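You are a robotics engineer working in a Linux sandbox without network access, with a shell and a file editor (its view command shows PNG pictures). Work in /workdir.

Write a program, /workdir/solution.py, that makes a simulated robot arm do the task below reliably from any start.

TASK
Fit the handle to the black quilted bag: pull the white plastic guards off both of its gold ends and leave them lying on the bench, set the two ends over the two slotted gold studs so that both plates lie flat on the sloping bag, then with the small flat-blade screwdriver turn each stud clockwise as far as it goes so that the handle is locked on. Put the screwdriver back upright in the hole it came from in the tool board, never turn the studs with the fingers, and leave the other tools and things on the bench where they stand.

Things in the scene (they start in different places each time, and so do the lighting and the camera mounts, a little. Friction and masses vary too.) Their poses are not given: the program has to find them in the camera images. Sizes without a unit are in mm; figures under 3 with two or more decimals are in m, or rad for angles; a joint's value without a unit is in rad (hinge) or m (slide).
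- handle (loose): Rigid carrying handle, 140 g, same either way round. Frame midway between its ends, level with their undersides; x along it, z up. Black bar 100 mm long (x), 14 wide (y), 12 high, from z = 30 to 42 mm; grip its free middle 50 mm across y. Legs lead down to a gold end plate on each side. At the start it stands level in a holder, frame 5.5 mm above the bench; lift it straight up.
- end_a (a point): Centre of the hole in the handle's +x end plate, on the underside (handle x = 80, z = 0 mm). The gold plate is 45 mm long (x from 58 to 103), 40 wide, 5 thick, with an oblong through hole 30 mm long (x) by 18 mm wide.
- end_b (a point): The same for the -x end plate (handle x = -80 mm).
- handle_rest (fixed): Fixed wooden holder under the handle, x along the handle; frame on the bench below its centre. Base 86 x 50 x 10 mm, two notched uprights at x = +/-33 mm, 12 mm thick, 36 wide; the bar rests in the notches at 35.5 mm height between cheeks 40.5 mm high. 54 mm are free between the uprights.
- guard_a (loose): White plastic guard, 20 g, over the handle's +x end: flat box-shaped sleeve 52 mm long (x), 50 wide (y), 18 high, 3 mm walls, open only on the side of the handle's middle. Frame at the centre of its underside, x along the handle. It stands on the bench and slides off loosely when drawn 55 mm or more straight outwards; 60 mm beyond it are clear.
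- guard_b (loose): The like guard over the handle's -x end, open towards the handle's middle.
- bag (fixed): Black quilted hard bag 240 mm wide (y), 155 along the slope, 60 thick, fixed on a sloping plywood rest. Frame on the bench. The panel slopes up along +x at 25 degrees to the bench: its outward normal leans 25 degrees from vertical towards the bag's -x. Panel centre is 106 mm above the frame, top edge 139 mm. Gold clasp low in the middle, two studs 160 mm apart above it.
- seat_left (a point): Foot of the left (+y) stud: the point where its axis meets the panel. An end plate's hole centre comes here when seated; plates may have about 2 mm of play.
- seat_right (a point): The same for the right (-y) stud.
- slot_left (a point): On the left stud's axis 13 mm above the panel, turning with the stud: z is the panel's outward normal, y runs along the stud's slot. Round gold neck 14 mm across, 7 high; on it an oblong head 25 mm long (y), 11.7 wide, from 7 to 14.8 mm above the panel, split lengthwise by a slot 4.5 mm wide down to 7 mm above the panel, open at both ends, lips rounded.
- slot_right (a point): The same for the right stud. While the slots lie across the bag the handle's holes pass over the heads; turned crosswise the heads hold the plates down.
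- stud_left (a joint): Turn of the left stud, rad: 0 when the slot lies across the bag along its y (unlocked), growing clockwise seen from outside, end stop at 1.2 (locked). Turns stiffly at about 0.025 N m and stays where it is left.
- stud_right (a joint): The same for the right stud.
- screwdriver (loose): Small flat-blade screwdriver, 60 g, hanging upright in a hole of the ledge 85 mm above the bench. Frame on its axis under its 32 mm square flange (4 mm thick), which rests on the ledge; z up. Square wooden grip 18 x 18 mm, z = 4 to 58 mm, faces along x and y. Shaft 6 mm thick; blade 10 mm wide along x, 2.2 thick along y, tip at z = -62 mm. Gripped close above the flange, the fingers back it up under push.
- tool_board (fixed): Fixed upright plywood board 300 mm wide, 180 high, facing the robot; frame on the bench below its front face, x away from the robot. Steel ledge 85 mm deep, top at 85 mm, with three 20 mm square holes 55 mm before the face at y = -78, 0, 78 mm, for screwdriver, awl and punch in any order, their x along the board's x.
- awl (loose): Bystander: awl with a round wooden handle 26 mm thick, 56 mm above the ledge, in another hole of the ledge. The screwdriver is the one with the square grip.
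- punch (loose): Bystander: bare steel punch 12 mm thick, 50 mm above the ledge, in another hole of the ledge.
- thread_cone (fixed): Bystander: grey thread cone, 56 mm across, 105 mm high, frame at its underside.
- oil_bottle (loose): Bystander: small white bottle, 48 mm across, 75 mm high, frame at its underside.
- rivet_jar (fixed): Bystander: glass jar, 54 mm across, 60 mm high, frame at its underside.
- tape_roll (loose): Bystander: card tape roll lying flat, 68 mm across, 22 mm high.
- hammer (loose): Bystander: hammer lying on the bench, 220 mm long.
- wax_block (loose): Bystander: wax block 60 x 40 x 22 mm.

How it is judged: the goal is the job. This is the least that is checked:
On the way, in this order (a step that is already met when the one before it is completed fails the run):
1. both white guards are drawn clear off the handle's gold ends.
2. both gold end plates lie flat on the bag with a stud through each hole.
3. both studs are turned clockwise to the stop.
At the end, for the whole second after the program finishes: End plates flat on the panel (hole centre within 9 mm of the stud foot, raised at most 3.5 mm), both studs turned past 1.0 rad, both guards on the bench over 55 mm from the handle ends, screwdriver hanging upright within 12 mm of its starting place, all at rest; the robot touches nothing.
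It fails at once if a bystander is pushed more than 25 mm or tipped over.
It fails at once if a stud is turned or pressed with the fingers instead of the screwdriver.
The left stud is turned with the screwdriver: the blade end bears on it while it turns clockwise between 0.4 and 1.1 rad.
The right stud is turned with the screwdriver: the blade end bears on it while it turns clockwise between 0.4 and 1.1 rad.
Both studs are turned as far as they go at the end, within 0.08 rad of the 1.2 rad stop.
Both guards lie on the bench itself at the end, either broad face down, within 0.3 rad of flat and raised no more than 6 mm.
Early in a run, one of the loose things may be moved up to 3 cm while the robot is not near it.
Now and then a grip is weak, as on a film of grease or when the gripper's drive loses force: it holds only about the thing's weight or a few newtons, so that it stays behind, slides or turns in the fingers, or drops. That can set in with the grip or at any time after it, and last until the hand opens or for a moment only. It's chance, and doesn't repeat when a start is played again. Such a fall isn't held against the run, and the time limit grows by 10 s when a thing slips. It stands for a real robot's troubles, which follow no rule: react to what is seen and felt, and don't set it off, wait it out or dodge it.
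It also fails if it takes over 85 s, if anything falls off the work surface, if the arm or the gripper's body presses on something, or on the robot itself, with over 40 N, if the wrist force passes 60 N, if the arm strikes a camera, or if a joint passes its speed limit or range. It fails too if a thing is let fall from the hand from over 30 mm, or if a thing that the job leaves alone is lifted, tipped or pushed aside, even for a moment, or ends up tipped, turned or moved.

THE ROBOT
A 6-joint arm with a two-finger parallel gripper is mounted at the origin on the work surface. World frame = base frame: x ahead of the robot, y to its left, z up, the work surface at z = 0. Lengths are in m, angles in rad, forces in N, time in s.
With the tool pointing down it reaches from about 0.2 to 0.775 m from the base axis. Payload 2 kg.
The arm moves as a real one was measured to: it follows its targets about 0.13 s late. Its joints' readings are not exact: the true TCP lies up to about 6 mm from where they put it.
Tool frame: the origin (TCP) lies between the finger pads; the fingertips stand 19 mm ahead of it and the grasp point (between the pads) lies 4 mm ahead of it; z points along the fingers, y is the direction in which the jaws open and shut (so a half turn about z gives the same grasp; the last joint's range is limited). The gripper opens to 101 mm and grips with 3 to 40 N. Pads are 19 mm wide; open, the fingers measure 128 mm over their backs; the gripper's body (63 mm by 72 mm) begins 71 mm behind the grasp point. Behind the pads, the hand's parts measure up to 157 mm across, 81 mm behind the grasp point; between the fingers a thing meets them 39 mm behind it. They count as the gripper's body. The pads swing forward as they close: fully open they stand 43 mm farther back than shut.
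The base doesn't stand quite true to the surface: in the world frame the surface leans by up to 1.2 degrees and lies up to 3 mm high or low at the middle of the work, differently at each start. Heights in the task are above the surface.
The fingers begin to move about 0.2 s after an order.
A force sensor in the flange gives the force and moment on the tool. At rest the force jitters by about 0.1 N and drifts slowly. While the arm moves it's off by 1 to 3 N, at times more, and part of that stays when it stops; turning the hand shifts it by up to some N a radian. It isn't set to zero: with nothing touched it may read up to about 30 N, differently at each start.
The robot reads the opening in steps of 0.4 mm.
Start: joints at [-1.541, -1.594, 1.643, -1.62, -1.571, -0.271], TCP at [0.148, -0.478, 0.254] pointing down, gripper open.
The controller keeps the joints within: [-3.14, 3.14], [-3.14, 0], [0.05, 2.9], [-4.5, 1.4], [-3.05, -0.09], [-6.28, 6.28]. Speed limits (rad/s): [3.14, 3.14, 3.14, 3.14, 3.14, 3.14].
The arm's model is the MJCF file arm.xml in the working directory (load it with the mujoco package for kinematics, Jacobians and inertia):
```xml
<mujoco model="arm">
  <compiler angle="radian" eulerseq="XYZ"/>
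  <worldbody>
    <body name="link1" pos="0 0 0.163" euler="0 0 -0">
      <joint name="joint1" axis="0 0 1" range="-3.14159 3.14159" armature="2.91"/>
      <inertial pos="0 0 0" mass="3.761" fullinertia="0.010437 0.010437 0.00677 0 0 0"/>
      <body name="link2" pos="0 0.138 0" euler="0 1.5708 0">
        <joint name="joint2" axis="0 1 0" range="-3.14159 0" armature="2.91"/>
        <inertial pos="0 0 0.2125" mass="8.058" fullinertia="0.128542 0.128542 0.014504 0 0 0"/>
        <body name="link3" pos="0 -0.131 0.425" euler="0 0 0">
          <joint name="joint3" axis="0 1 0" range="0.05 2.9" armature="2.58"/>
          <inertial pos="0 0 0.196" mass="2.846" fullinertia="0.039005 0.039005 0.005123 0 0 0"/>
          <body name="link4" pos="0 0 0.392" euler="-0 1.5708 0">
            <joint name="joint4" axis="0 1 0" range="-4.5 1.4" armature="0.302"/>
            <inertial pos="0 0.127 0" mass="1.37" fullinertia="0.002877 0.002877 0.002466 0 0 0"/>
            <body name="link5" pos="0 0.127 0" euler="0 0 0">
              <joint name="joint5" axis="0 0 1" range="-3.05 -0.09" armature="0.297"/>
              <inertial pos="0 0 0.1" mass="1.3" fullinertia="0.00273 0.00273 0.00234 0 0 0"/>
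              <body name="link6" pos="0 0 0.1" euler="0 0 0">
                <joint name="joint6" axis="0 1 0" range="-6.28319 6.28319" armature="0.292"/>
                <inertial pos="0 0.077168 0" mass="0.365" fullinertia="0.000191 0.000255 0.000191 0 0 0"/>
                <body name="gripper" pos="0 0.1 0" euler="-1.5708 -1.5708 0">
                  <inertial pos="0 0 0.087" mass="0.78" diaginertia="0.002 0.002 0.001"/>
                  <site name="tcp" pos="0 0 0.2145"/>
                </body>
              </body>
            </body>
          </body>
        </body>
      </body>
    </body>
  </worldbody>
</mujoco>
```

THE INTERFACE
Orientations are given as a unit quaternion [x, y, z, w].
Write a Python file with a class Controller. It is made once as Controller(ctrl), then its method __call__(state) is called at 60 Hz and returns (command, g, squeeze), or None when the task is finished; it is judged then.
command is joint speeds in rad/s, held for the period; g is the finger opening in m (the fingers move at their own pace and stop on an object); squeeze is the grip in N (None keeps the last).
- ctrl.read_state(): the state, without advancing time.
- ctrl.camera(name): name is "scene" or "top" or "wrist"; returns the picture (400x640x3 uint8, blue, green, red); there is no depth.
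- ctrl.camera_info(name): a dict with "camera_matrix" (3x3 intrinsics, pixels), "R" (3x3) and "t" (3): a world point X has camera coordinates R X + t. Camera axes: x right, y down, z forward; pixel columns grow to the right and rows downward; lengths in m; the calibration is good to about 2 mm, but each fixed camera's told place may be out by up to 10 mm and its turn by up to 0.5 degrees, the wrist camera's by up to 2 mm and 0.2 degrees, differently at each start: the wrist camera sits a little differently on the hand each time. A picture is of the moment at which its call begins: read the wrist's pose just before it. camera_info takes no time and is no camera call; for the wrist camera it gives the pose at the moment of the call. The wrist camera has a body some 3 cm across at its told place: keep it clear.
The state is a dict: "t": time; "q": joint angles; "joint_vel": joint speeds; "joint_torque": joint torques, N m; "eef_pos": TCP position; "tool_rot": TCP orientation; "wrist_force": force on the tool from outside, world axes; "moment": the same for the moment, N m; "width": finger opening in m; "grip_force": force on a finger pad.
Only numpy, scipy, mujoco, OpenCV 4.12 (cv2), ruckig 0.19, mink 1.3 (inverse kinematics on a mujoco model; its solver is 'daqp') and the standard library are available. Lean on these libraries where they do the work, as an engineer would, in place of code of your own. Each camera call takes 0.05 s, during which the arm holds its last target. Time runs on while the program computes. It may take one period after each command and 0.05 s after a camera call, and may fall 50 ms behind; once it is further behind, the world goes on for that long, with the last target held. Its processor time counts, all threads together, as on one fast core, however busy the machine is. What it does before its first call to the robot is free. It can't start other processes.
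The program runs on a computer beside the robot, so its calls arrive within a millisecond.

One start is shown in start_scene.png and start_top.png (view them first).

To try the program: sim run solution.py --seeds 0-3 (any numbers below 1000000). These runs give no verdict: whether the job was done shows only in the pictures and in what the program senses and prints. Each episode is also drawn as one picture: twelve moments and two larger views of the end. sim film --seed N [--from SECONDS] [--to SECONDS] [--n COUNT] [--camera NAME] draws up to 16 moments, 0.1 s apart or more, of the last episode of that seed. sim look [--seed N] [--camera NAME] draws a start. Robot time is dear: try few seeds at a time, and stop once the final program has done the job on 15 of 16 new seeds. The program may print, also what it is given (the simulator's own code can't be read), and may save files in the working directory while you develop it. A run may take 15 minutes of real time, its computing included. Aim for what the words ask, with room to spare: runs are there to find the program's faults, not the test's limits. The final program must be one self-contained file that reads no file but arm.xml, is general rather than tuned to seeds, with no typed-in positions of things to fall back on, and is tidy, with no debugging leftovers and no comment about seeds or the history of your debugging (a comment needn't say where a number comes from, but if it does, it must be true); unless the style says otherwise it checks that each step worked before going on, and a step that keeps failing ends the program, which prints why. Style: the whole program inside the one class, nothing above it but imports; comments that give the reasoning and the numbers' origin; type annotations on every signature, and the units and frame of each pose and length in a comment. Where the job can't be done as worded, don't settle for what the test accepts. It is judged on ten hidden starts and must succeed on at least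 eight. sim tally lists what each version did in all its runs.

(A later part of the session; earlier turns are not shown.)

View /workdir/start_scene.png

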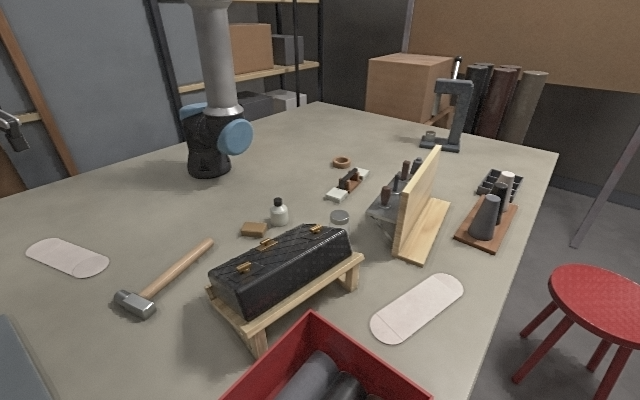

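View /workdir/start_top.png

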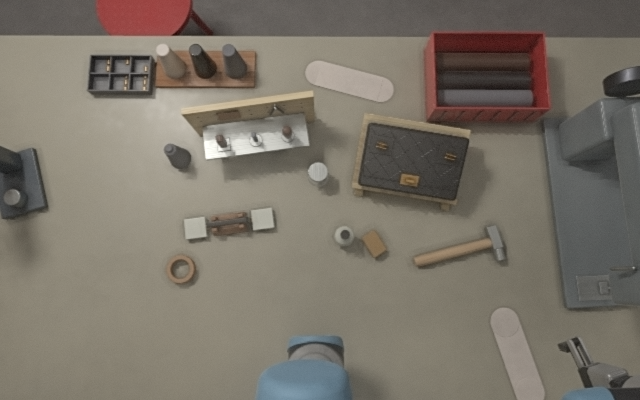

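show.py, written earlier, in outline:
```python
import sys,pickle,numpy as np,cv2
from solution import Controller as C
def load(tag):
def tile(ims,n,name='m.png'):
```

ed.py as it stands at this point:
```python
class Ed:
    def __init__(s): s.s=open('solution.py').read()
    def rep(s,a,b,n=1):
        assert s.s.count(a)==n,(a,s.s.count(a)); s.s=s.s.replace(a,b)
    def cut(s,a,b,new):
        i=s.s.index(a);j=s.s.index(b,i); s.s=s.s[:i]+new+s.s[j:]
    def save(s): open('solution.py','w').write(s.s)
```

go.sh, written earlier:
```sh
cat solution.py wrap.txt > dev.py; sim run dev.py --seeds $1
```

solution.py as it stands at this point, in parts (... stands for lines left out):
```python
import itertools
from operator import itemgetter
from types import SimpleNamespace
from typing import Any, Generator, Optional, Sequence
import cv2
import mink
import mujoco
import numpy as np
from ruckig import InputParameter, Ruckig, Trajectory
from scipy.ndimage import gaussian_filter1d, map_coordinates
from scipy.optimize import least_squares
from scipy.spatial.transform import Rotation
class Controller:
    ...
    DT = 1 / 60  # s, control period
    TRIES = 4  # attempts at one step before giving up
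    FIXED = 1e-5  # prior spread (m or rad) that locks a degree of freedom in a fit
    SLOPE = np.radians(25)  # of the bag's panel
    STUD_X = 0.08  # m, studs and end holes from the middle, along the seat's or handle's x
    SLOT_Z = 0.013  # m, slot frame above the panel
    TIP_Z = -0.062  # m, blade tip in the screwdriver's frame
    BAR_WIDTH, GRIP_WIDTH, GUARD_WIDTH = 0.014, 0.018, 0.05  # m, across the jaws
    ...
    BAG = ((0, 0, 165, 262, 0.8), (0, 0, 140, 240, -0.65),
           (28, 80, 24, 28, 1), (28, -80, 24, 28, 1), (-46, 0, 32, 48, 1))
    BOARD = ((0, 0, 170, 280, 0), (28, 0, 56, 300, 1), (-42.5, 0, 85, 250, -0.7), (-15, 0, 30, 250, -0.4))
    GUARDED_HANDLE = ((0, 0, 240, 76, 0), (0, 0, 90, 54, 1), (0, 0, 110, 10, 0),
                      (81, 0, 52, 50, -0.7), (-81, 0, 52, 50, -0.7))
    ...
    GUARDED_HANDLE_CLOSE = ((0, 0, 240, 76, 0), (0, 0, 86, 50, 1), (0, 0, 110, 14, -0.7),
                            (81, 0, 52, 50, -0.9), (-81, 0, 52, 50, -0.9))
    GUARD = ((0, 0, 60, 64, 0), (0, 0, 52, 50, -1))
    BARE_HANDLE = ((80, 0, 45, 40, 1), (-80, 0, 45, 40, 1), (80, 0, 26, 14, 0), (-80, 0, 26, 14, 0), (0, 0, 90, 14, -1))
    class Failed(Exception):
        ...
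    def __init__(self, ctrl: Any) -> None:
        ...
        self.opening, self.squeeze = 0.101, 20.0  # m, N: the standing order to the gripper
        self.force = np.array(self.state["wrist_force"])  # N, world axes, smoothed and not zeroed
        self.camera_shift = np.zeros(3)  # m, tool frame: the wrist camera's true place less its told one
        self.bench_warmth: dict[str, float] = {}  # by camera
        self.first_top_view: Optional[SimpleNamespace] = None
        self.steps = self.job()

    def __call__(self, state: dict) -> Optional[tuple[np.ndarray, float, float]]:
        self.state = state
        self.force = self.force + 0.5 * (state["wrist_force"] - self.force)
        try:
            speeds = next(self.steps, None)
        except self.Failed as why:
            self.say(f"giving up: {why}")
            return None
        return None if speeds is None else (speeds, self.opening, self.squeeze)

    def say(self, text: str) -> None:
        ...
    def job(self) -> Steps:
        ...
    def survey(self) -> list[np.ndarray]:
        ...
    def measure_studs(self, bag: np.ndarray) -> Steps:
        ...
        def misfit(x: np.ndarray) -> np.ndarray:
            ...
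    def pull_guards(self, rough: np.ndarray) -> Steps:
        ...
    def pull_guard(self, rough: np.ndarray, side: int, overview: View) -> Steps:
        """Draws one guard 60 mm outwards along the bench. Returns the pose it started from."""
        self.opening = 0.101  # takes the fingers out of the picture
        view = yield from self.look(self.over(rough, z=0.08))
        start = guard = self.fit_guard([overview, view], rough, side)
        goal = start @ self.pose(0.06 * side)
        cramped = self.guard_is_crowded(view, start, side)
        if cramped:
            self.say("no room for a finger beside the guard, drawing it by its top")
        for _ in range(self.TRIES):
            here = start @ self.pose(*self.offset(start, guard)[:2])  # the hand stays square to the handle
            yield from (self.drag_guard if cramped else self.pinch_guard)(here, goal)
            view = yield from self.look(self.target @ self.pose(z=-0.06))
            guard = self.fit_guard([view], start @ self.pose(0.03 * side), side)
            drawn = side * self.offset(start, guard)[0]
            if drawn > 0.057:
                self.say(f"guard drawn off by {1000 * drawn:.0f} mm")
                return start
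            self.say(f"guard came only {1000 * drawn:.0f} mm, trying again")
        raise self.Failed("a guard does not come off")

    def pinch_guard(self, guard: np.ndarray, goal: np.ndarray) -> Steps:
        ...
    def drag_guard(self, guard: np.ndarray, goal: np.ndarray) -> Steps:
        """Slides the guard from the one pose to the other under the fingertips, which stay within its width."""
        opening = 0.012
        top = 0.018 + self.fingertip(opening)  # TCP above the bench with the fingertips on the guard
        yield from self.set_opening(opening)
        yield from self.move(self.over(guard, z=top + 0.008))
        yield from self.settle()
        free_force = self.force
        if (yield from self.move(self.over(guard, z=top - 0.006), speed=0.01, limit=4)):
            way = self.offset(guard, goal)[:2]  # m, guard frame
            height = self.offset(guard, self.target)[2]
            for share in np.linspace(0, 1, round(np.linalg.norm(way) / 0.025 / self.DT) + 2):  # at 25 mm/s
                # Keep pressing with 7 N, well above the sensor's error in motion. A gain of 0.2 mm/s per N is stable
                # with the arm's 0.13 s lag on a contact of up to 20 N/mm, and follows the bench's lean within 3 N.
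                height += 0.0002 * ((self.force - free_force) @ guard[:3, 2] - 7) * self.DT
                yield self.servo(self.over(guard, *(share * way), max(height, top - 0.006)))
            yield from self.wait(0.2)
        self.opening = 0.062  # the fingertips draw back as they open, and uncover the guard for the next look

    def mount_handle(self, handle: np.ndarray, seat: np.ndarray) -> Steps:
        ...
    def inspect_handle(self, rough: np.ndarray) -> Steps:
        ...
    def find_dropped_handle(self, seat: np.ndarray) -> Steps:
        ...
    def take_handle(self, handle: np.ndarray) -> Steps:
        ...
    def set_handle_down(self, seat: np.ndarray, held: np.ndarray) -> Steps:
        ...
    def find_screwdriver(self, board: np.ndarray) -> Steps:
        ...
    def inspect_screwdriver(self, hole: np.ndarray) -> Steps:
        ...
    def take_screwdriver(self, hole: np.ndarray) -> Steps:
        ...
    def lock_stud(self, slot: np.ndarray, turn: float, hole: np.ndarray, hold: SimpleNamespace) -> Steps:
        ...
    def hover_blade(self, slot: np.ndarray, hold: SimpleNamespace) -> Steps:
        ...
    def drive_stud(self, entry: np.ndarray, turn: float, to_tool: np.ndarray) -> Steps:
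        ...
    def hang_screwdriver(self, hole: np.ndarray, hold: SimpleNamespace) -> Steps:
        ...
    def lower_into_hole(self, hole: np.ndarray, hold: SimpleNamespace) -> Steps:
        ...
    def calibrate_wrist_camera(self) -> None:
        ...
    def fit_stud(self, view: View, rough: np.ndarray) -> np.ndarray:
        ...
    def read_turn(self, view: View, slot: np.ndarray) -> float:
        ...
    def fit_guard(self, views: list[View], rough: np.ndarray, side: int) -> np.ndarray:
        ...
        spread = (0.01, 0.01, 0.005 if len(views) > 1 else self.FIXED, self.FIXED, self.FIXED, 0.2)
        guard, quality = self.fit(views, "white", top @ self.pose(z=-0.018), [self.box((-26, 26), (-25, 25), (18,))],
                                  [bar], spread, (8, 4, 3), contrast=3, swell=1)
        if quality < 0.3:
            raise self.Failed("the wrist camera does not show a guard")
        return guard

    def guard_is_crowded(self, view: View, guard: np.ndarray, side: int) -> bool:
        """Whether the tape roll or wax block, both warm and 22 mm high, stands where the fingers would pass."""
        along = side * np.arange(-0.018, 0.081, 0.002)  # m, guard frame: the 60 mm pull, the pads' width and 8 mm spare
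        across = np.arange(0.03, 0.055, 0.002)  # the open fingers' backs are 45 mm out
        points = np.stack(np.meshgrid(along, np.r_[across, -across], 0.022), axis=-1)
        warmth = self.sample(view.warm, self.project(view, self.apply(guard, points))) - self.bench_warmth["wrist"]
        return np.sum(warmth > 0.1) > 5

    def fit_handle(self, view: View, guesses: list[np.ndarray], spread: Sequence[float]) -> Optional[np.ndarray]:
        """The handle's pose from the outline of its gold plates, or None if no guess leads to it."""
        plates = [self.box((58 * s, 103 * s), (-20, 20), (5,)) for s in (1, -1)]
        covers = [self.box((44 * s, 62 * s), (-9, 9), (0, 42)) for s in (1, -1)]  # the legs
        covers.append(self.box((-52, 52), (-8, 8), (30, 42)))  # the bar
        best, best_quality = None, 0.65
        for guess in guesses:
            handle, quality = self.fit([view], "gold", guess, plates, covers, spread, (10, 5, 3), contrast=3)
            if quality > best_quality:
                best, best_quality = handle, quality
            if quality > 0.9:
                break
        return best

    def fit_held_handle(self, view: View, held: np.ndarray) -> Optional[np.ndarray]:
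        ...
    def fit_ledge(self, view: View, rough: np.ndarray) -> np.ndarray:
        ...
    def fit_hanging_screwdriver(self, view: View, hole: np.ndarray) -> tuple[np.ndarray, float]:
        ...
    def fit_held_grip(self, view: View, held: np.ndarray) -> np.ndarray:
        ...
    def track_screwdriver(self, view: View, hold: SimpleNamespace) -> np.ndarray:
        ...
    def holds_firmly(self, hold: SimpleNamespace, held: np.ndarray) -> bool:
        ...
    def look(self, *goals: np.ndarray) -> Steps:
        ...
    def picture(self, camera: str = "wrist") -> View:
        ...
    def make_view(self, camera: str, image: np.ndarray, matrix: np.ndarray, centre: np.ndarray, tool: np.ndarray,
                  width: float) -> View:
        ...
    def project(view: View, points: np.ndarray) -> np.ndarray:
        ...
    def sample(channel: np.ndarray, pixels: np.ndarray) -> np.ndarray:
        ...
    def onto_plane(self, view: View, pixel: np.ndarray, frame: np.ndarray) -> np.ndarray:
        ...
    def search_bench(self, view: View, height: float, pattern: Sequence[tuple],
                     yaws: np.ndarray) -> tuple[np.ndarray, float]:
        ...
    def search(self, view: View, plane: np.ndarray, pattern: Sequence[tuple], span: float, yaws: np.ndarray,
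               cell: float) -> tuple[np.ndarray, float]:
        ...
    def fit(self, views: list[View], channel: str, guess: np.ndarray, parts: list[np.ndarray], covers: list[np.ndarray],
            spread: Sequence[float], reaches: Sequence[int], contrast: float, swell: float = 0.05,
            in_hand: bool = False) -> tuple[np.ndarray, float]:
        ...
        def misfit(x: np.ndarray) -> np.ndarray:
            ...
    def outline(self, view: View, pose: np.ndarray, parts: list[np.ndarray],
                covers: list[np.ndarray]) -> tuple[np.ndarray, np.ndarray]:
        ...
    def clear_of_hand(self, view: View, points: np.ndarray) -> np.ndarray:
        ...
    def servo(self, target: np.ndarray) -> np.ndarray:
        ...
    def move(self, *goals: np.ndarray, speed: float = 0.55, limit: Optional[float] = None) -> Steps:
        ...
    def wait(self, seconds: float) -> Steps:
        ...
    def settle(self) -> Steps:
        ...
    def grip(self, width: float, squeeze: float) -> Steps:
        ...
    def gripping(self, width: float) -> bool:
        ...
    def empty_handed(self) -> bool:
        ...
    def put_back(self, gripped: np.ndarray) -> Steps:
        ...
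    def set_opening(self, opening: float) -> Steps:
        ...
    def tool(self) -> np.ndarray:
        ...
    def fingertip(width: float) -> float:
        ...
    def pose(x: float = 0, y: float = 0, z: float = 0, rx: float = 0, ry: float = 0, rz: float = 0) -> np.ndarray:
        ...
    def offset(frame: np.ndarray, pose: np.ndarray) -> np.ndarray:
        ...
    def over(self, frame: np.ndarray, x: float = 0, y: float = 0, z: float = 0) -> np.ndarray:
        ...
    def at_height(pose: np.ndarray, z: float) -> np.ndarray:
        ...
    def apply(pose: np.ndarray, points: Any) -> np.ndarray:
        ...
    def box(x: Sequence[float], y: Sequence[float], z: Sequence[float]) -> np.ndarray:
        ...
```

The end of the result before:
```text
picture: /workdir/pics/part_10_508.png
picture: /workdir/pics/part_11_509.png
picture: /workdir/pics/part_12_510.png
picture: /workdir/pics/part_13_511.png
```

```bash
cd /workdir && python - <<'E'
import cv2,numpy as np
o=[]
for k,s in zip(range(10,14),range(508,512)):
    im=cv2.imread(f'pics/part_{k}_{s}.png'); print(im.shape)
    o.append(im)
h,w=o[0].shape[:2]
r=[]
for im in o:
    if h>300: a,b=im[:h//2,:w//2],im[h//2:,w//2:]
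    else: a,b=im[:,:w//4],im[:,3*w//4:]
    f=600/a.shape[1]; a,b=(cv2.resize(x,None,fx=f,fy=f,interpolation=cv2.INTER_CUBIC) for x in (a,b))
    r.append(np.hstack([a,b,np.clip(cv2.absdiff(a,b).astype(int)*3,0,255).astype(np.uint8)]))
cv2.imwrite('m.png',np.vstack(r))
E
```

View /workdir/m.png

```text
(900, 1200, 3)
(900, 1200, 3)
(900, 1200, 3)
(900, 1200, 3)
```

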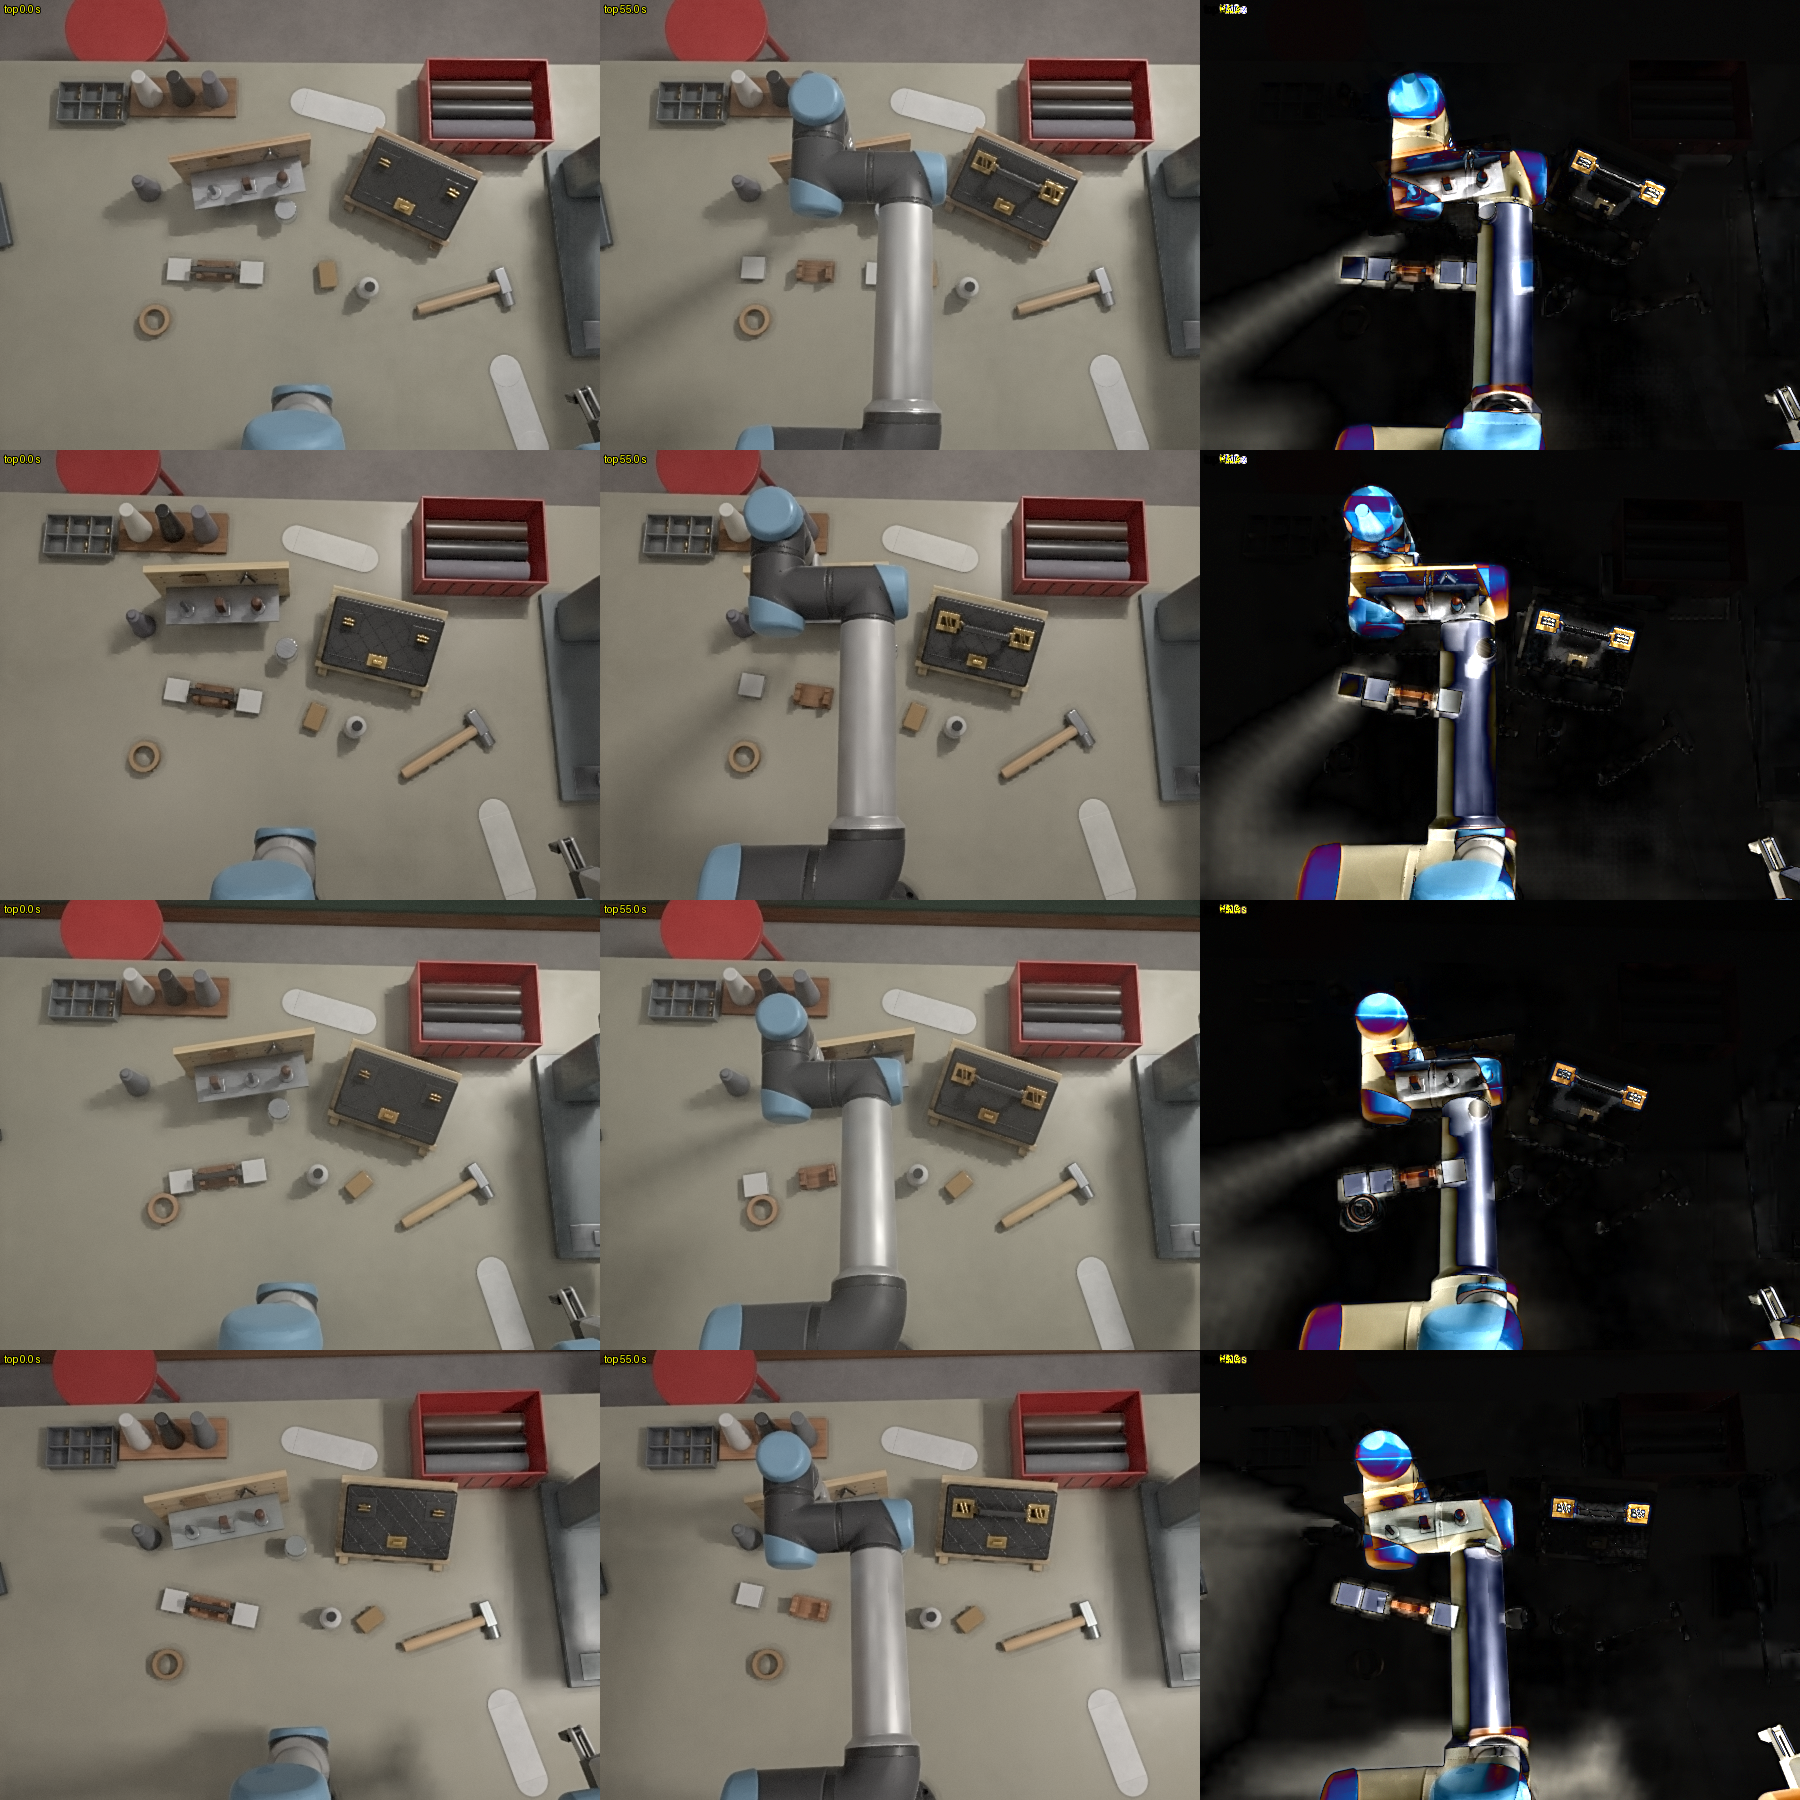

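```bash
cd /workdir && bash go.sh 510; sim tally | tail -2
```

```text
seed 510: ran (59.33 s, 0.07 s of it while the program computed)
  peaks (forces smoothed over 0.04 s; joint_speed as a share of its limit): {'wrist_N': 12.08, 'joint_speed': 0.77}
  printed:
    crowded False
     10.9 s  guard drawn off by 64 mm
    crowded True
     12.1 s  no room for a finger beside the guard, drawing it by its top
     18.0 s  guard drawn off by 60 mm
     28.0 s  handle seated, its holes seen within 2 mm of the studs
     43.2 s  stud seen at 1.20 rad
     51.1 s  stud seen at 1.20 rad
     57.9 s  screwdriver hangs 1 mm from the hole's centre
     57.9 s  done: handle locked on, screwdriver back in its hole
    tag 67877 da0:0.90 wa2:0.82 wa2:0.75 wa3:0.80 wa3:0.78 wa3:0.00 wa4:0.81 wa5:0.80 wh7:1.00 wh8:0.74 wh9:0.68 wh10:1.00 go11:0.92 go12:0.95 go13:0.98 go14:1.00 st15:0.99 br15:0.95 br15:0.00 br15:0.25 br16:0.27 br17:0.82 br18:0.84 br26:0.83
    [(20, [0.0, 0.0, 0.0]), (21, [0.0, 0.0, 0.0]), (23, [0.0, 0.0, 0.0]), (25, [0.0, 0.0, 0.0])]
seed 510 drawn, picture: /workdir/pics/film_87_510.png
1 run
version 19, dev.py: 1 runs, on seeds 510; peak wrist force 12 N, highest fall 0 mm, largest shift of a thing to be left alone 5 mm
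The program as it stands hasn't run.
```

```bash
cd /workdir && python - <<'E'
from show import *
D=load('67877'); F=[f for f in D['F'] if f['ch']=='white']
for f in F: print(f['views'],f['pose'][:3,3]*1e3,np.degrees(np.arctan2(f['pose'][1,0],f['pose'][0,0])))
for f in D['F']:
    if f['ch']=='gold': print(f['views'],f['pose'][:3,3]*1e3,np.degrees(np.arctan2(f['pose'][1,0],f['pose'][0,0]))); break
g=F[2]['pose']; ims=[]
for i in (6,9,10,11):
  for z in (0.020,):
    v=D['views'][i]; cell=.0004; n=250
    cells=np.array([[cell,0,-n*cell-.03],[0,cell,-n*cell],[0,0,z],[0,0,1]])
    im=cv2.warpPerspective(D['V'][i]['image'],v.matrix@g@cells,(2*n,2*n),flags=cv2.INTER_CUBIC|cv2.WARP_INVERSE_MAP)
    for y in (-.025,.025): cv2.line(im,(0,int(n+y/cell)),(2*n,int(n+y/cell)),(0,255,0))
    ims.append(im)
tile(ims,4)
E
```

View /workdir/m.png

```text
[6, 7] [441.05  93.1   -6.59] -80.65593864940469
[8] [451.74  30.21  -6.59] -80.70190841386766
[6, 9] [412.12 259.53  -6.98] -80.94153217952578
[10] [402.65 318.83  -6.98] -80.31909607961647
[11] [427.09 175.74  -0.49] -80.71300685154749
```

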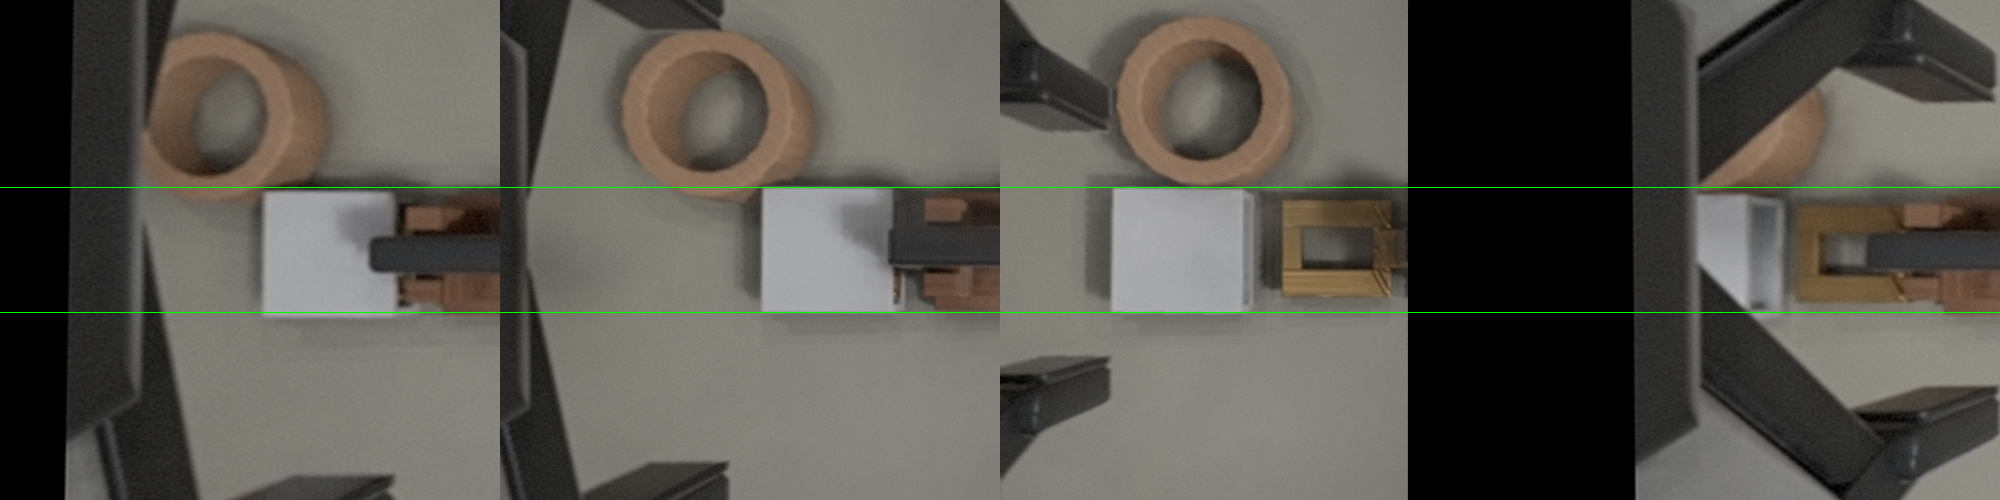

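```bash
cd /workdir && python - <<'E'
from ed import Ed
e=Ed()
e.rep("""        goal = start @ self.pose(0.06 * side)
        cramped = self.guard_is_crowded(view, start, side)
        if cramped:
""","""        crowded = self.crowded_flank(view, start, side)
        # A neighbour can reach a few mm into the guard's own way. The play of the sleeve (2 mm) and of the bar in its
        # notches lets the guard give it 5 mm of room.
        goal = start @ self.pose(0.06 * side, -0.005 * crowded)
        if crowded:
""")
e.rep("self.drag_guard if cramped else","self.drag_guard if crowded else")
e.rep("""                yield self.servo(self.over(guard, *(share * way), max(height, top - 0.006)))""",
"""                aside = min(5 * share, 1) * way[1]  # the sidestep comes first
                yield self.servo(self.over(guard, share * way[0], aside, max(height, top - 0.006)))""")
e.cut("    def guard_is_crowded","    def fit_handle",'''    def crowded_flank(self, view: View, guard: np.ndarray, side: int) -> int:
        """Sign of the guard's y where the tape roll or wax block (warm, 22 mm high) is in a finger's way, else 0."""
        along = side * np.arange(-0.018, 0.081, 0.002)  # m, guard frame: the 60 mm pull, the pads' width and 8 mm spare
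        across = np.arange(0.03, 0.055, 0.002)  # the open fingers' backs are 45 mm out
        for flank in (1, -1):
            points = np.stack(np.meshgrid(along, flank * across, 0.022), axis=-1)
            warmth = self.sample(view.warm, self.project(view, self.apply(guard, points))) - self.bench_warmth["wrist"]
            if np.sum(warmth > 0.1) > 5:
                return flank
        return 0

''')
e.save()
w=open('wrap.txt').read()
i=w.index("    def guard_is_crowded");j=w.index("    def __call__")
open('wrap.txt','w').write(w[:i]+w[j:])
E
awk 'length>120{print FILENAME": "FNR}' solution.py; sim run solution.py --seeds 510,513; sim tally | tail -1
```

```text
seed 510: ran (63.3 s)
  peaks (forces smoothed over 0.04 s; joint_speed as a share of its limit): {'wrist_N': 12.08, 'joint_speed': 0.77}
  printed:
     10.9 s  guard drawn off by 64 mm
     12.1 s  no room for a finger beside the guard, drawing it by its top
     18.0 s  guard drawn off by 60 mm
     21.9 s  the handle slipped as it was lifted
     23.3 s  the handle is not seated, fetching it again
     32.1 s  handle seated, its holes seen within 2 mm of the studs
     47.2 s  stud seen at 1.20 rad
     55.2 s  stud seen at 1.20 rad
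     62.0 s  screwdriver hangs 1 mm from the hole's centre
     62.0 s  done: handle locked on, screwdriver back in its hole
seed 513: ran (56.32 s, 0.55 s of it while the program computed)
  peaks (forces smoothed over 0.04 s; joint_speed as a share of its limit): {'wrist_N': 14.88, 'joint_speed': 0.81}
  printed:
     10.9 s  guard drawn off by 60 mm
     16.2 s  guard drawn off by 60 mm
     25.9 s  handle seated, its holes seen within 4 mm of the studs
     41.0 s  stud seen at 1.20 rad
     48.3 s  stud seen at 1.20 rad
     55.0 s  screwdriver hangs 1 mm from the hole's centre
     55.0 s  done: handle locked on, screwdriver back in its hole
seed 510 drawn, picture: /workdir/pics/film_89_510.png
seed 513 drawn, picture: /workdir/pics/film_89_513.png
2 run
version 20, solution.py as it stands: 2 runs, on seeds 510,513; peak wrist force 15 N, highest fall 0 mm, largest shift of a thing to be left alone 2 mm
```

```bash
cd /workdir && (cat solution.py; cat <<'E'
Base=Controller
class Controller(Base):
    n=0
    def drive_stud(s,entry,turn,to_tool):
        s.n+=1
        yield from super().drive_stud(entry@s.pose(y={1:.0045,3:-.004}.get(s.n,0)),turn,to_tool)
E
) > dev.py; sim run dev.py --seeds 508
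```

```text
seed 508: ran (71.12 s)
  peaks (forces smoothed over 0.04 s; joint_speed as a share of its limit): {'wrist_N': 13.22, 'joint_speed': 0.75}
  printed:
     11.0 s  guard drawn off by 60 mm
     16.3 s  guard drawn off by 60 mm
     26.4 s  handle seated, its holes seen within 2 mm of the studs
     40.6 s  stud seen at 0.08 rad
     48.0 s  stud seen at 1.20 rad
     55.4 s  stud seen at 0.04 rad
     63.0 s  stud seen at 1.20 rad
     69.8 s  screwdriver hangs 0 mm from the hole's centre
     69.8 s  done: handle locked on, screwdriver back in its hole
seed 508 drawn, picture: /workdir/pics/film_90_508.png
1 run
```

```bash
cd /workdir && for r in 600-603 604-607 608-611 612-615; do sim run solution.py --seeds $r | grep -v drawn,; sim tally | tail -1; done
```

```text
seed 600: ran (57.85 s)
  peaks (forces smoothed over 0.04 s; joint_speed as a share of its limit): {'wrist_N': 12.52, 'joint_speed': 0.82}
  printed:
     11.0 s  guard drawn off by 60 mm
     16.3 s  guard drawn off by 60 mm
     26.3 s  handle seated, its holes seen within 5 mm of the studs
     41.7 s  stud seen at 1.20 rad
     49.6 s  stud seen at 1.20 rad
     56.5 s  screwdriver hangs 0 mm from the hole's centre
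     56.5 s  done: handle locked on, screwdriver back in its hole
seed 601: ran (57.25 s)
  peaks (forces smoothed over 0.04 s; joint_speed as a share of its limit): {'wrist_N': 11.31, 'joint_speed': 0.78}
  printed:
     10.9 s  guard drawn off by 60 mm
     16.2 s  guard drawn off by 59 mm
     26.2 s  handle seated, its holes seen within 3 mm of the studs
     41.2 s  stud seen at 1.20 rad
     49.1 s  stud seen at 1.22 rad
     55.9 s  screwdriver hangs 1 mm from the hole's centre
     55.9 s  done: handle locked on, screwdriver back in its hole
seed 602: ran (56.87 s)
  peaks (forces smoothed over 0.04 s; joint_speed as a share of its limit): {'wrist_N': 13.14, 'joint_speed': 0.75}
  printed:
     10.8 s  guard drawn off by 60 mm
     16.1 s  guard drawn off by 60 mm
     26.0 s  handle seated, its holes seen within 3 mm of the studs
     41.0 s  stud seen at 1.20 rad
     48.9 s  stud seen at 1.20 rad
     55.5 s  screwdriver hangs 0 mm from the hole's centre
     55.5 s  done: handle locked on, screwdriver back in its hole
seed 603: ran (57.62 s)
  peaks (forces smoothed over 0.04 s; joint_speed as a share of its limit): {'wrist_N': 12.92, 'joint_speed': 0.81}
  printed:
     11.0 s  guard drawn off by 60 mm
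     16.3 s  guard drawn off by 60 mm
     26.2 s  handle seated, its holes seen within 2 mm of the studs
     41.4 s  stud seen at 1.20 rad
     49.4 s  stud seen at 1.22 rad
     56.3 s  screwdriver hangs 0 mm from the hole's centre
     56.3 s  done: handle locked on, screwdriver back in its hole
4 run
version 21, dev.py: 1 runs, on seeds 508; peak wrist force 13 N, highest fall 0 mm, largest shift of a thing to be left alone 1 mm
seed 604: ran (57.55 s)
  peaks (forces smoothed over 0.04 s; joint_speed as a share of its limit): {'wrist_N': 15.32, 'joint_speed': 0.81}
  printed:
     10.8 s  guard drawn off by 60 mm
     16.1 s  guard drawn off by 60 mm
     26.1 s  handle seated, its holes seen within 3 mm of the studs
     41.4 s  stud seen at 1.20 rad
     49.5 s  stud seen at 1.18 rad
     56.2 s  screwdriver hangs 1 mm from the hole's centre
     56.2 s  done: handle locked on, screwdriver back in its hole
seed 605: ran (57.08 s)
  peaks (forces smoothed over 0.04 s; joint_speed as a share of its limit): {'wrist_N': 13.88, 'joint_speed': 0.81}
  printed:
     10.7 s  guard drawn off by 60 mm
     16.0 s  guard drawn off by 61 mm
     26.0 s  handle seated, its holes seen within 2 mm of the studs
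     40.9 s  stud seen at 1.22 rad
     49.0 s  stud seen at 1.22 rad
     55.7 s  screwdriver hangs 1 mm from the hole's centre
     55.7 s  done: handle locked on, screwdriver back in its hole
seed 606: ran (56.26 s, 0.39 s of it while the program computed)
  peaks (forces smoothed over 0.04 s; joint_speed as a share of its limit): {'wrist_N': 11.08, 'joint_speed': 0.82}
  printed:
     10.9 s  guard drawn off by 60 mm
     16.2 s  guard drawn off by 60 mm
     25.8 s  handle seated, its holes seen within 4 mm of the studs
     40.8 s  stud seen at 1.20 rad
     48.2 s  stud seen at 1.20 rad
     54.9 s  screwdriver hangs 1 mm from the hole's centre
     54.9 s  done: handle locked on, screwdriver back in its hole
seed 607: ran (57.18 s)
  peaks (forces smoothed over 0.04 s; joint_speed as a share of its limit): {'wrist_N': 10.87, 'joint_speed': 0.75}
  printed:
     11.0 s  guard drawn off by 60 mm
     16.3 s  guard drawn off by 60 mm
     26.1 s  handle seated, its holes seen within 2 mm of the studs
     41.0 s  stud seen at 1.20 rad
     49.0 s  stud seen at 1.22 rad
     55.8 s  screwdriver hangs 0 mm from the hole's centre
     55.8 s  done: handle locked on, screwdriver back in its hole
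4 run
version 21, dev.py: 1 runs, on seeds 508; peak wrist force 13 N, highest fall 0 mm, largest shift of a thing to be left alone 1 mm
seed 608: ran (57.2 s)
  peaks (forces smoothed over 0.04 s; joint_speed as a share of its limit): {'wrist_N': 14.93, 'joint_speed': 0.77}
  printed:
     10.9 s  guard drawn off by 61 mm
     16.2 s  guard drawn off by 60 mm
     26.2 s  handle seated, its holes seen within 4 mm of the studs
     41.0 s  stud seen at 1.20 rad
     49.0 s  stud seen at 1.18 rad
     55.9 s  screwdriver hangs 1 mm from the hole's centre
     55.9 s  done: handle locked on, screwdriver back in its hole
seed 609: ran (57.52 s)
  peaks (forces smoothed over 0.04 s; joint_speed as a share of its limit): {'wrist_N': 12.51, 'joint_speed': 0.76}
  printed:
     10.8 s  guard drawn off by 60 mm
     16.1 s  guard drawn off by 60 mm
     26.2 s  handle seated, its holes seen within 3 mm of the studs
     41.5 s  stud seen at 1.18 rad
     49.6 s  stud seen at 1.18 rad
     56.2 s  screwdriver hangs 0 mm from the hole's centre
     56.2 s  done: handle locked on, screwdriver back in its hole
seed 610: ran (58.88 s)
  peaks (forces smoothed over 0.04 s; joint_speed as a share of its limit): {'wrist_N': 17.85, 'joint_speed': 0.78}
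  printed:
     10.9 s  guard drawn off by 60 mm
     12.1 s  no room for a finger beside the guard, drawing it by its top
     18.0 s  guard drawn off by 60 mm
     28.0 s  handle seated, its holes seen within 5 mm of the studs
     42.8 s  stud seen at 1.20 rad
     50.8 s  stud seen at 1.20 rad
     57.5 s  screwdriver hangs 0 mm from the hole's centre
     57.5 s  done: handle locked on, screwdriver back in its hole
seed 611: ran (57.2 s)
  peaks (forces smoothed over 0.04 s; joint_speed as a share of its limit): {'wrist_N': 11.15, 'joint_speed': 0.72}
  printed:
     10.9 s  guard drawn off by 60 mm
     16.2 s  guard drawn off by 60 mm
     26.3 s  handle seated, its holes seen within 4 mm of the studs
     41.2 s  stud seen at 1.20 rad
     49.0 s  stud seen at 1.22 rad
     55.9 s  screwdriver hangs 0 mm from the hole's centre
     55.9 s  done: handle locked on, screwdriver back in its hole
4 run
version 21, dev.py: 1 runs, on seeds 508; peak wrist force 13 N, highest fall 0 mm, largest shift of a thing to be left alone 1 mm
seed 612: ran (59.83 s)
  peaks (forces smoothed over 0.04 s; joint_speed as a share of its limit): {'wrist_N': 13.56, 'joint_speed': 0.78}
  printed:
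     10.8 s  guard came only 56 mm, trying again
     13.9 s  guard drawn off by 60 mm
     19.2 s  guard drawn off by 60 mm
     29.2 s  handle seated, its holes seen within 2 mm of the studs
     44.0 s  stud seen at 1.20 rad
     51.9 s  stud seen at 1.20 rad
     58.5 s  screwdriver hangs 1 mm from the hole's centre
     58.5 s  done: handle locked on, screwdriver back in its hole
seed 613: ran (55.47 s)
  peaks (forces smoothed over 0.04 s; joint_speed as a share of its limit): {'wrist_N': 11.6, 'joint_speed': 0.75}
  printed:
     11.0 s  guard drawn off by 60 mm
     16.2 s  guard drawn off by 60 mm
     25.6 s  handle seated, its holes seen within 6 mm of the studs
     40.2 s  stud seen at 1.20 rad
     47.3 s  stud seen at 1.20 rad
     54.1 s  screwdriver hangs 0 mm from the hole's centre
     54.1 s  done: handle locked on, screwdriver back in its hole
seed 614: ran (57.07 s)
  peaks (forces smoothed over 0.04 s; joint_speed as a share of its limit): {'wrist_N': 11.35, 'joint_speed': 0.78}
  printed:
     10.9 s  guard drawn off by 60 mm
     16.1 s  guard drawn off by 60 mm
     26.1 s  handle seated, its holes seen within 3 mm of the studs
     41.1 s  stud seen at 1.20 rad
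     49.2 s  stud seen at 1.20 rad
     55.7 s  screwdriver hangs 0 mm from the hole's centre
     55.7 s  done: handle locked on, screwdriver back in its hole
seed 615: ran (57.65 s)
  peaks (forces smoothed over 0.04 s; joint_speed as a share of its limit): {'wrist_N': 11.73, 'joint_speed': 0.73}
  printed:
     11.0 s  guard drawn off by 60 mm
     16.3 s  guard drawn off by 60 mm
     26.4 s  handle seated, its holes seen within 2 mm of the studs
     41.7 s  stud seen at 1.20 rad
     49.7 s  stud seen at 1.20 rad
     56.3 s  screwdriver hangs 0 mm from the hole's centre
     56.3 s  done: handle locked on, screwdriver back in its hole
4 run
version 21, dev.py: 1 runs, on seeds 508; peak wrist force 13 N, highest fall 0 mm, largest shift of a thing to be left alone 1 mm
```

```bash
cd /workdir && sim tally | tail -3; python - <<'E'
import cv2,glob,numpy as np
ims=[]
for s in range(600,616):
    im=cv2.imread(sorted(glob.glob(f'pics/film_*_{s}.png'))[-1]); w=im[675:,:600]; t=im[675:,600:]
    a=np.hstack([t[70:370,110:560],cv2.resize(w[40:340,150:450],(200,300))]); cv2.putText(a,str(s),(5,290),0,.7,(0,255,255),2); ims.append(a)
ims+= [ims[0]*0]*2
cv2.imwrite('m.png',np.vstack([np.hstack(ims[i:i+3]) for i in range(0,18,3)]))
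E
sim film --seed 613 --from 47 --to 48.5 --n 4 --camera wrist; grep -n -i "seed\|debug" solution.py; python -m pyflakes solution.py 2>&1 | head
```

View /workdir/m.png

```text
version 19, dev.py: 1 runs, on seeds 510; peak wrist force 12 N, highest fall 0 mm, largest shift of a thing to be left alone 5 mm
version 20, solution.py as it stands: 18 runs, on seeds 510,513,600-615; peak wrist force 18 N, highest fall 0 mm, largest shift of a thing to be left alone 2 mm
version 21, dev.py: 1 runs, on seeds 508; peak wrist force 13 N, highest fall 0 mm, largest shift of a thing to be left alone 1 mm
picture: /workdir/pics/part_14_613.png
```

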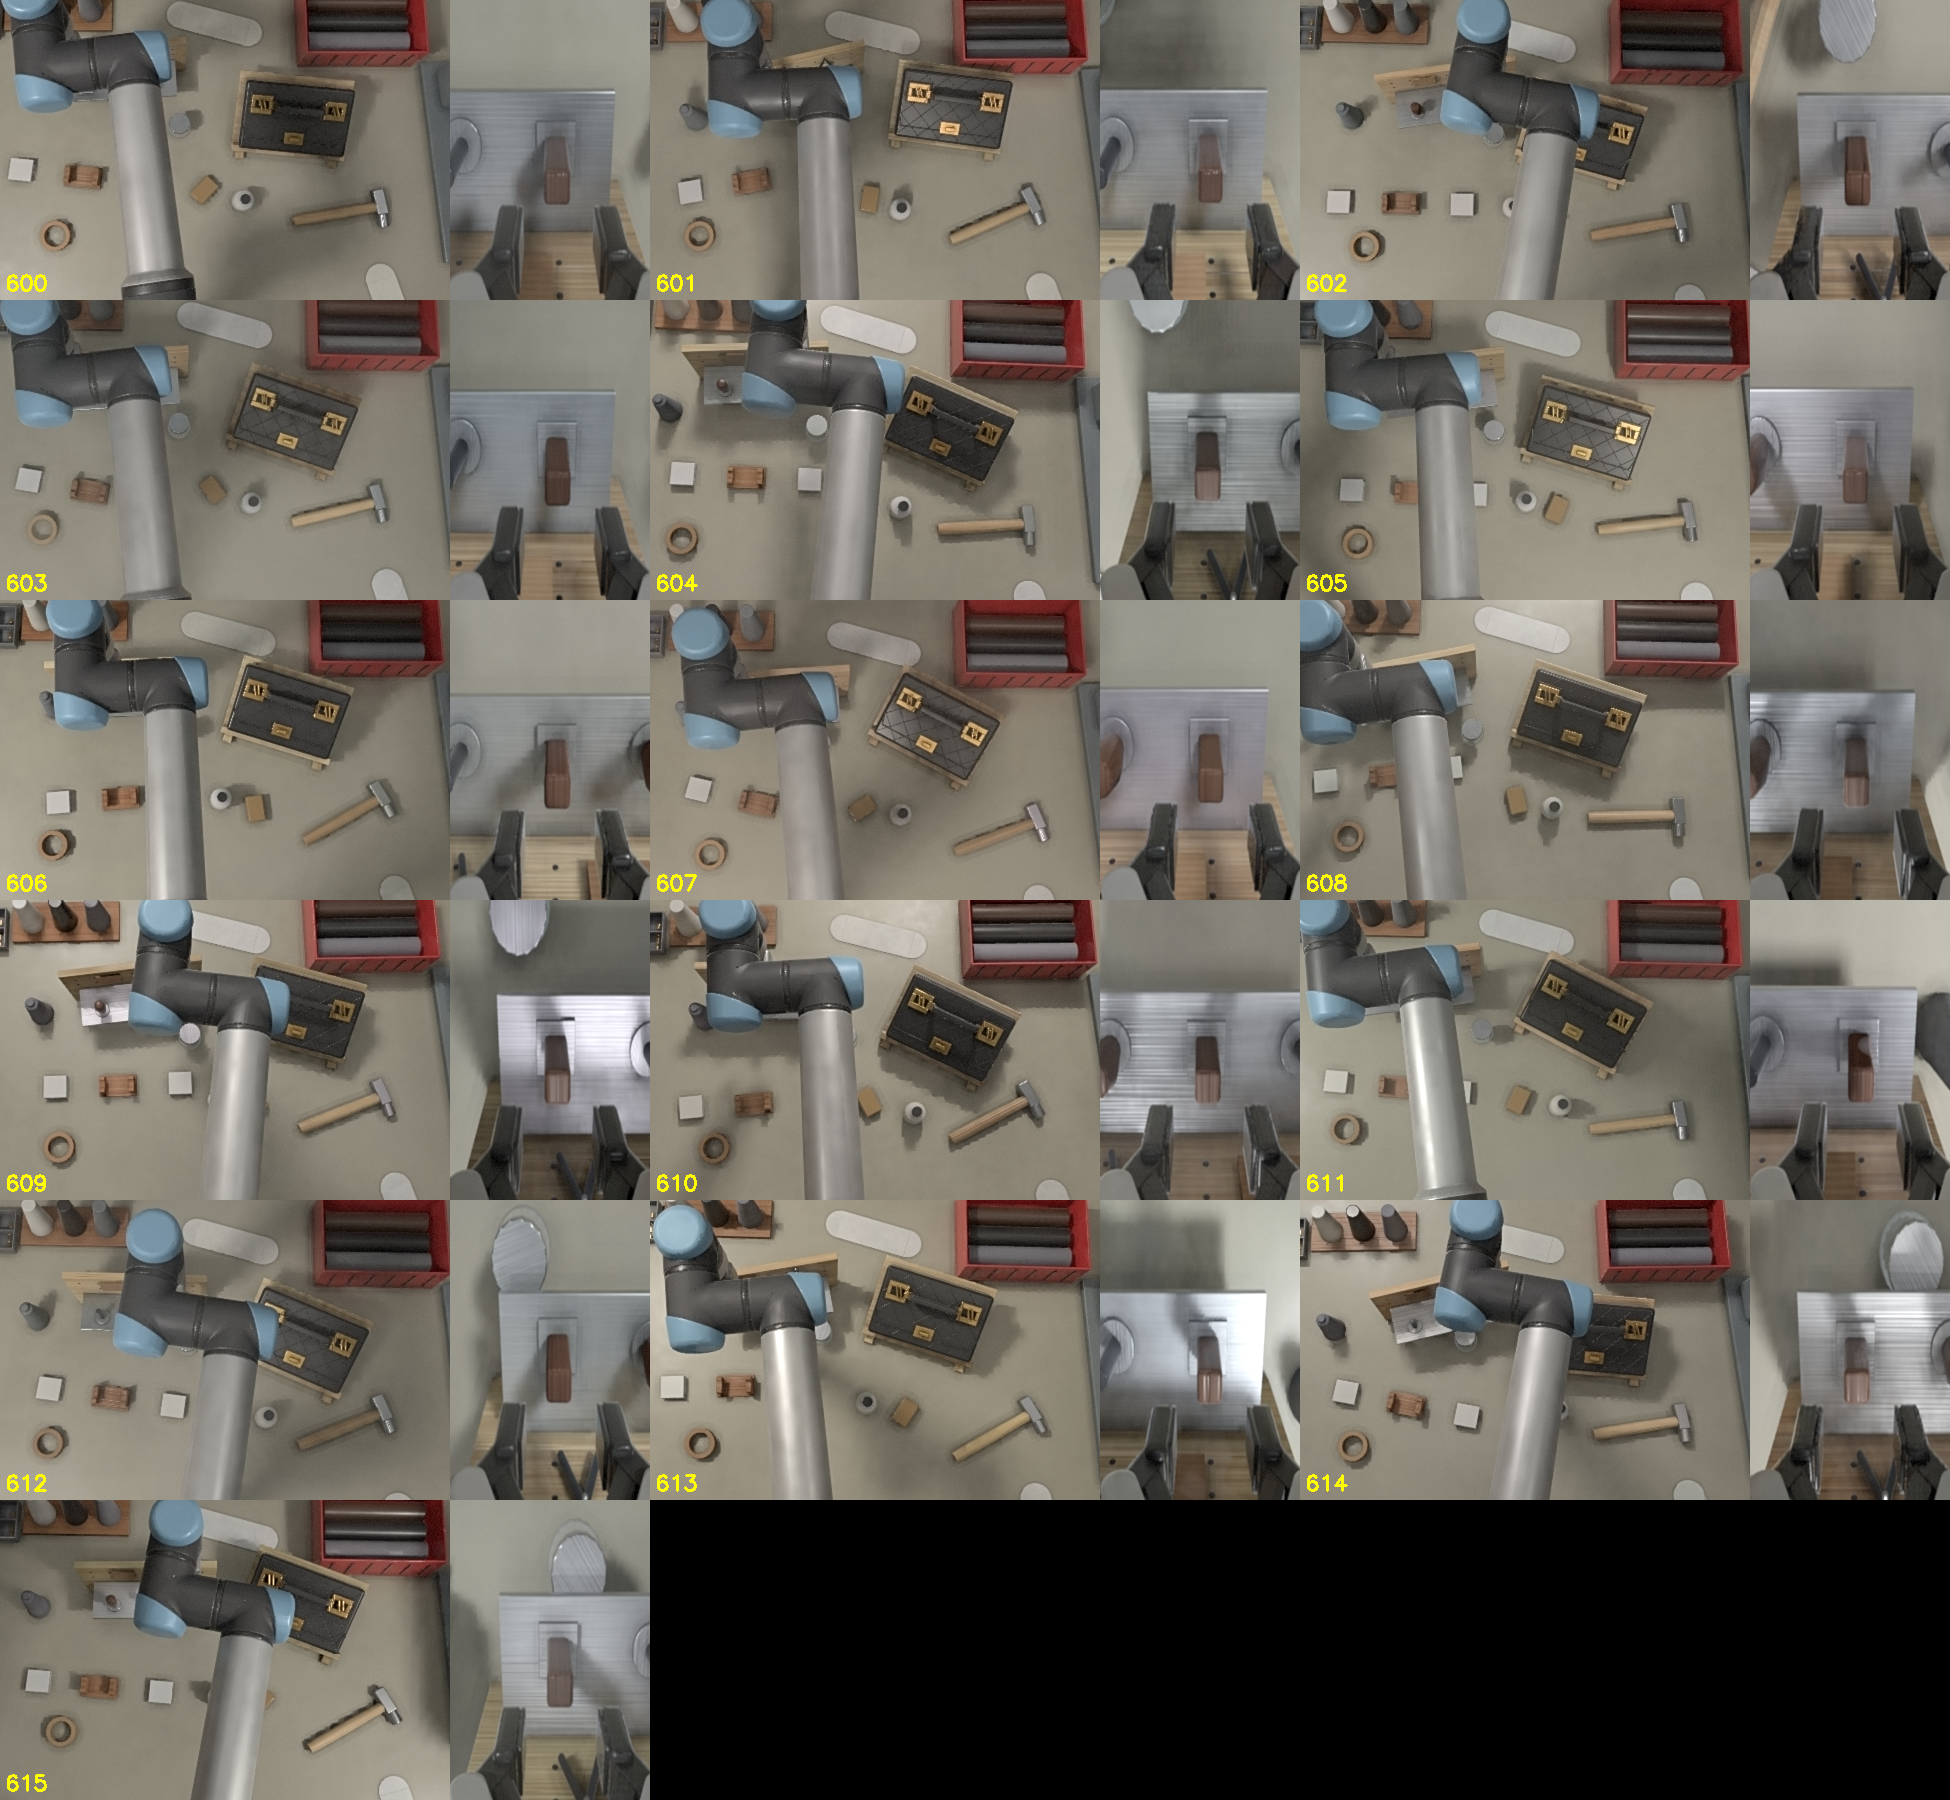

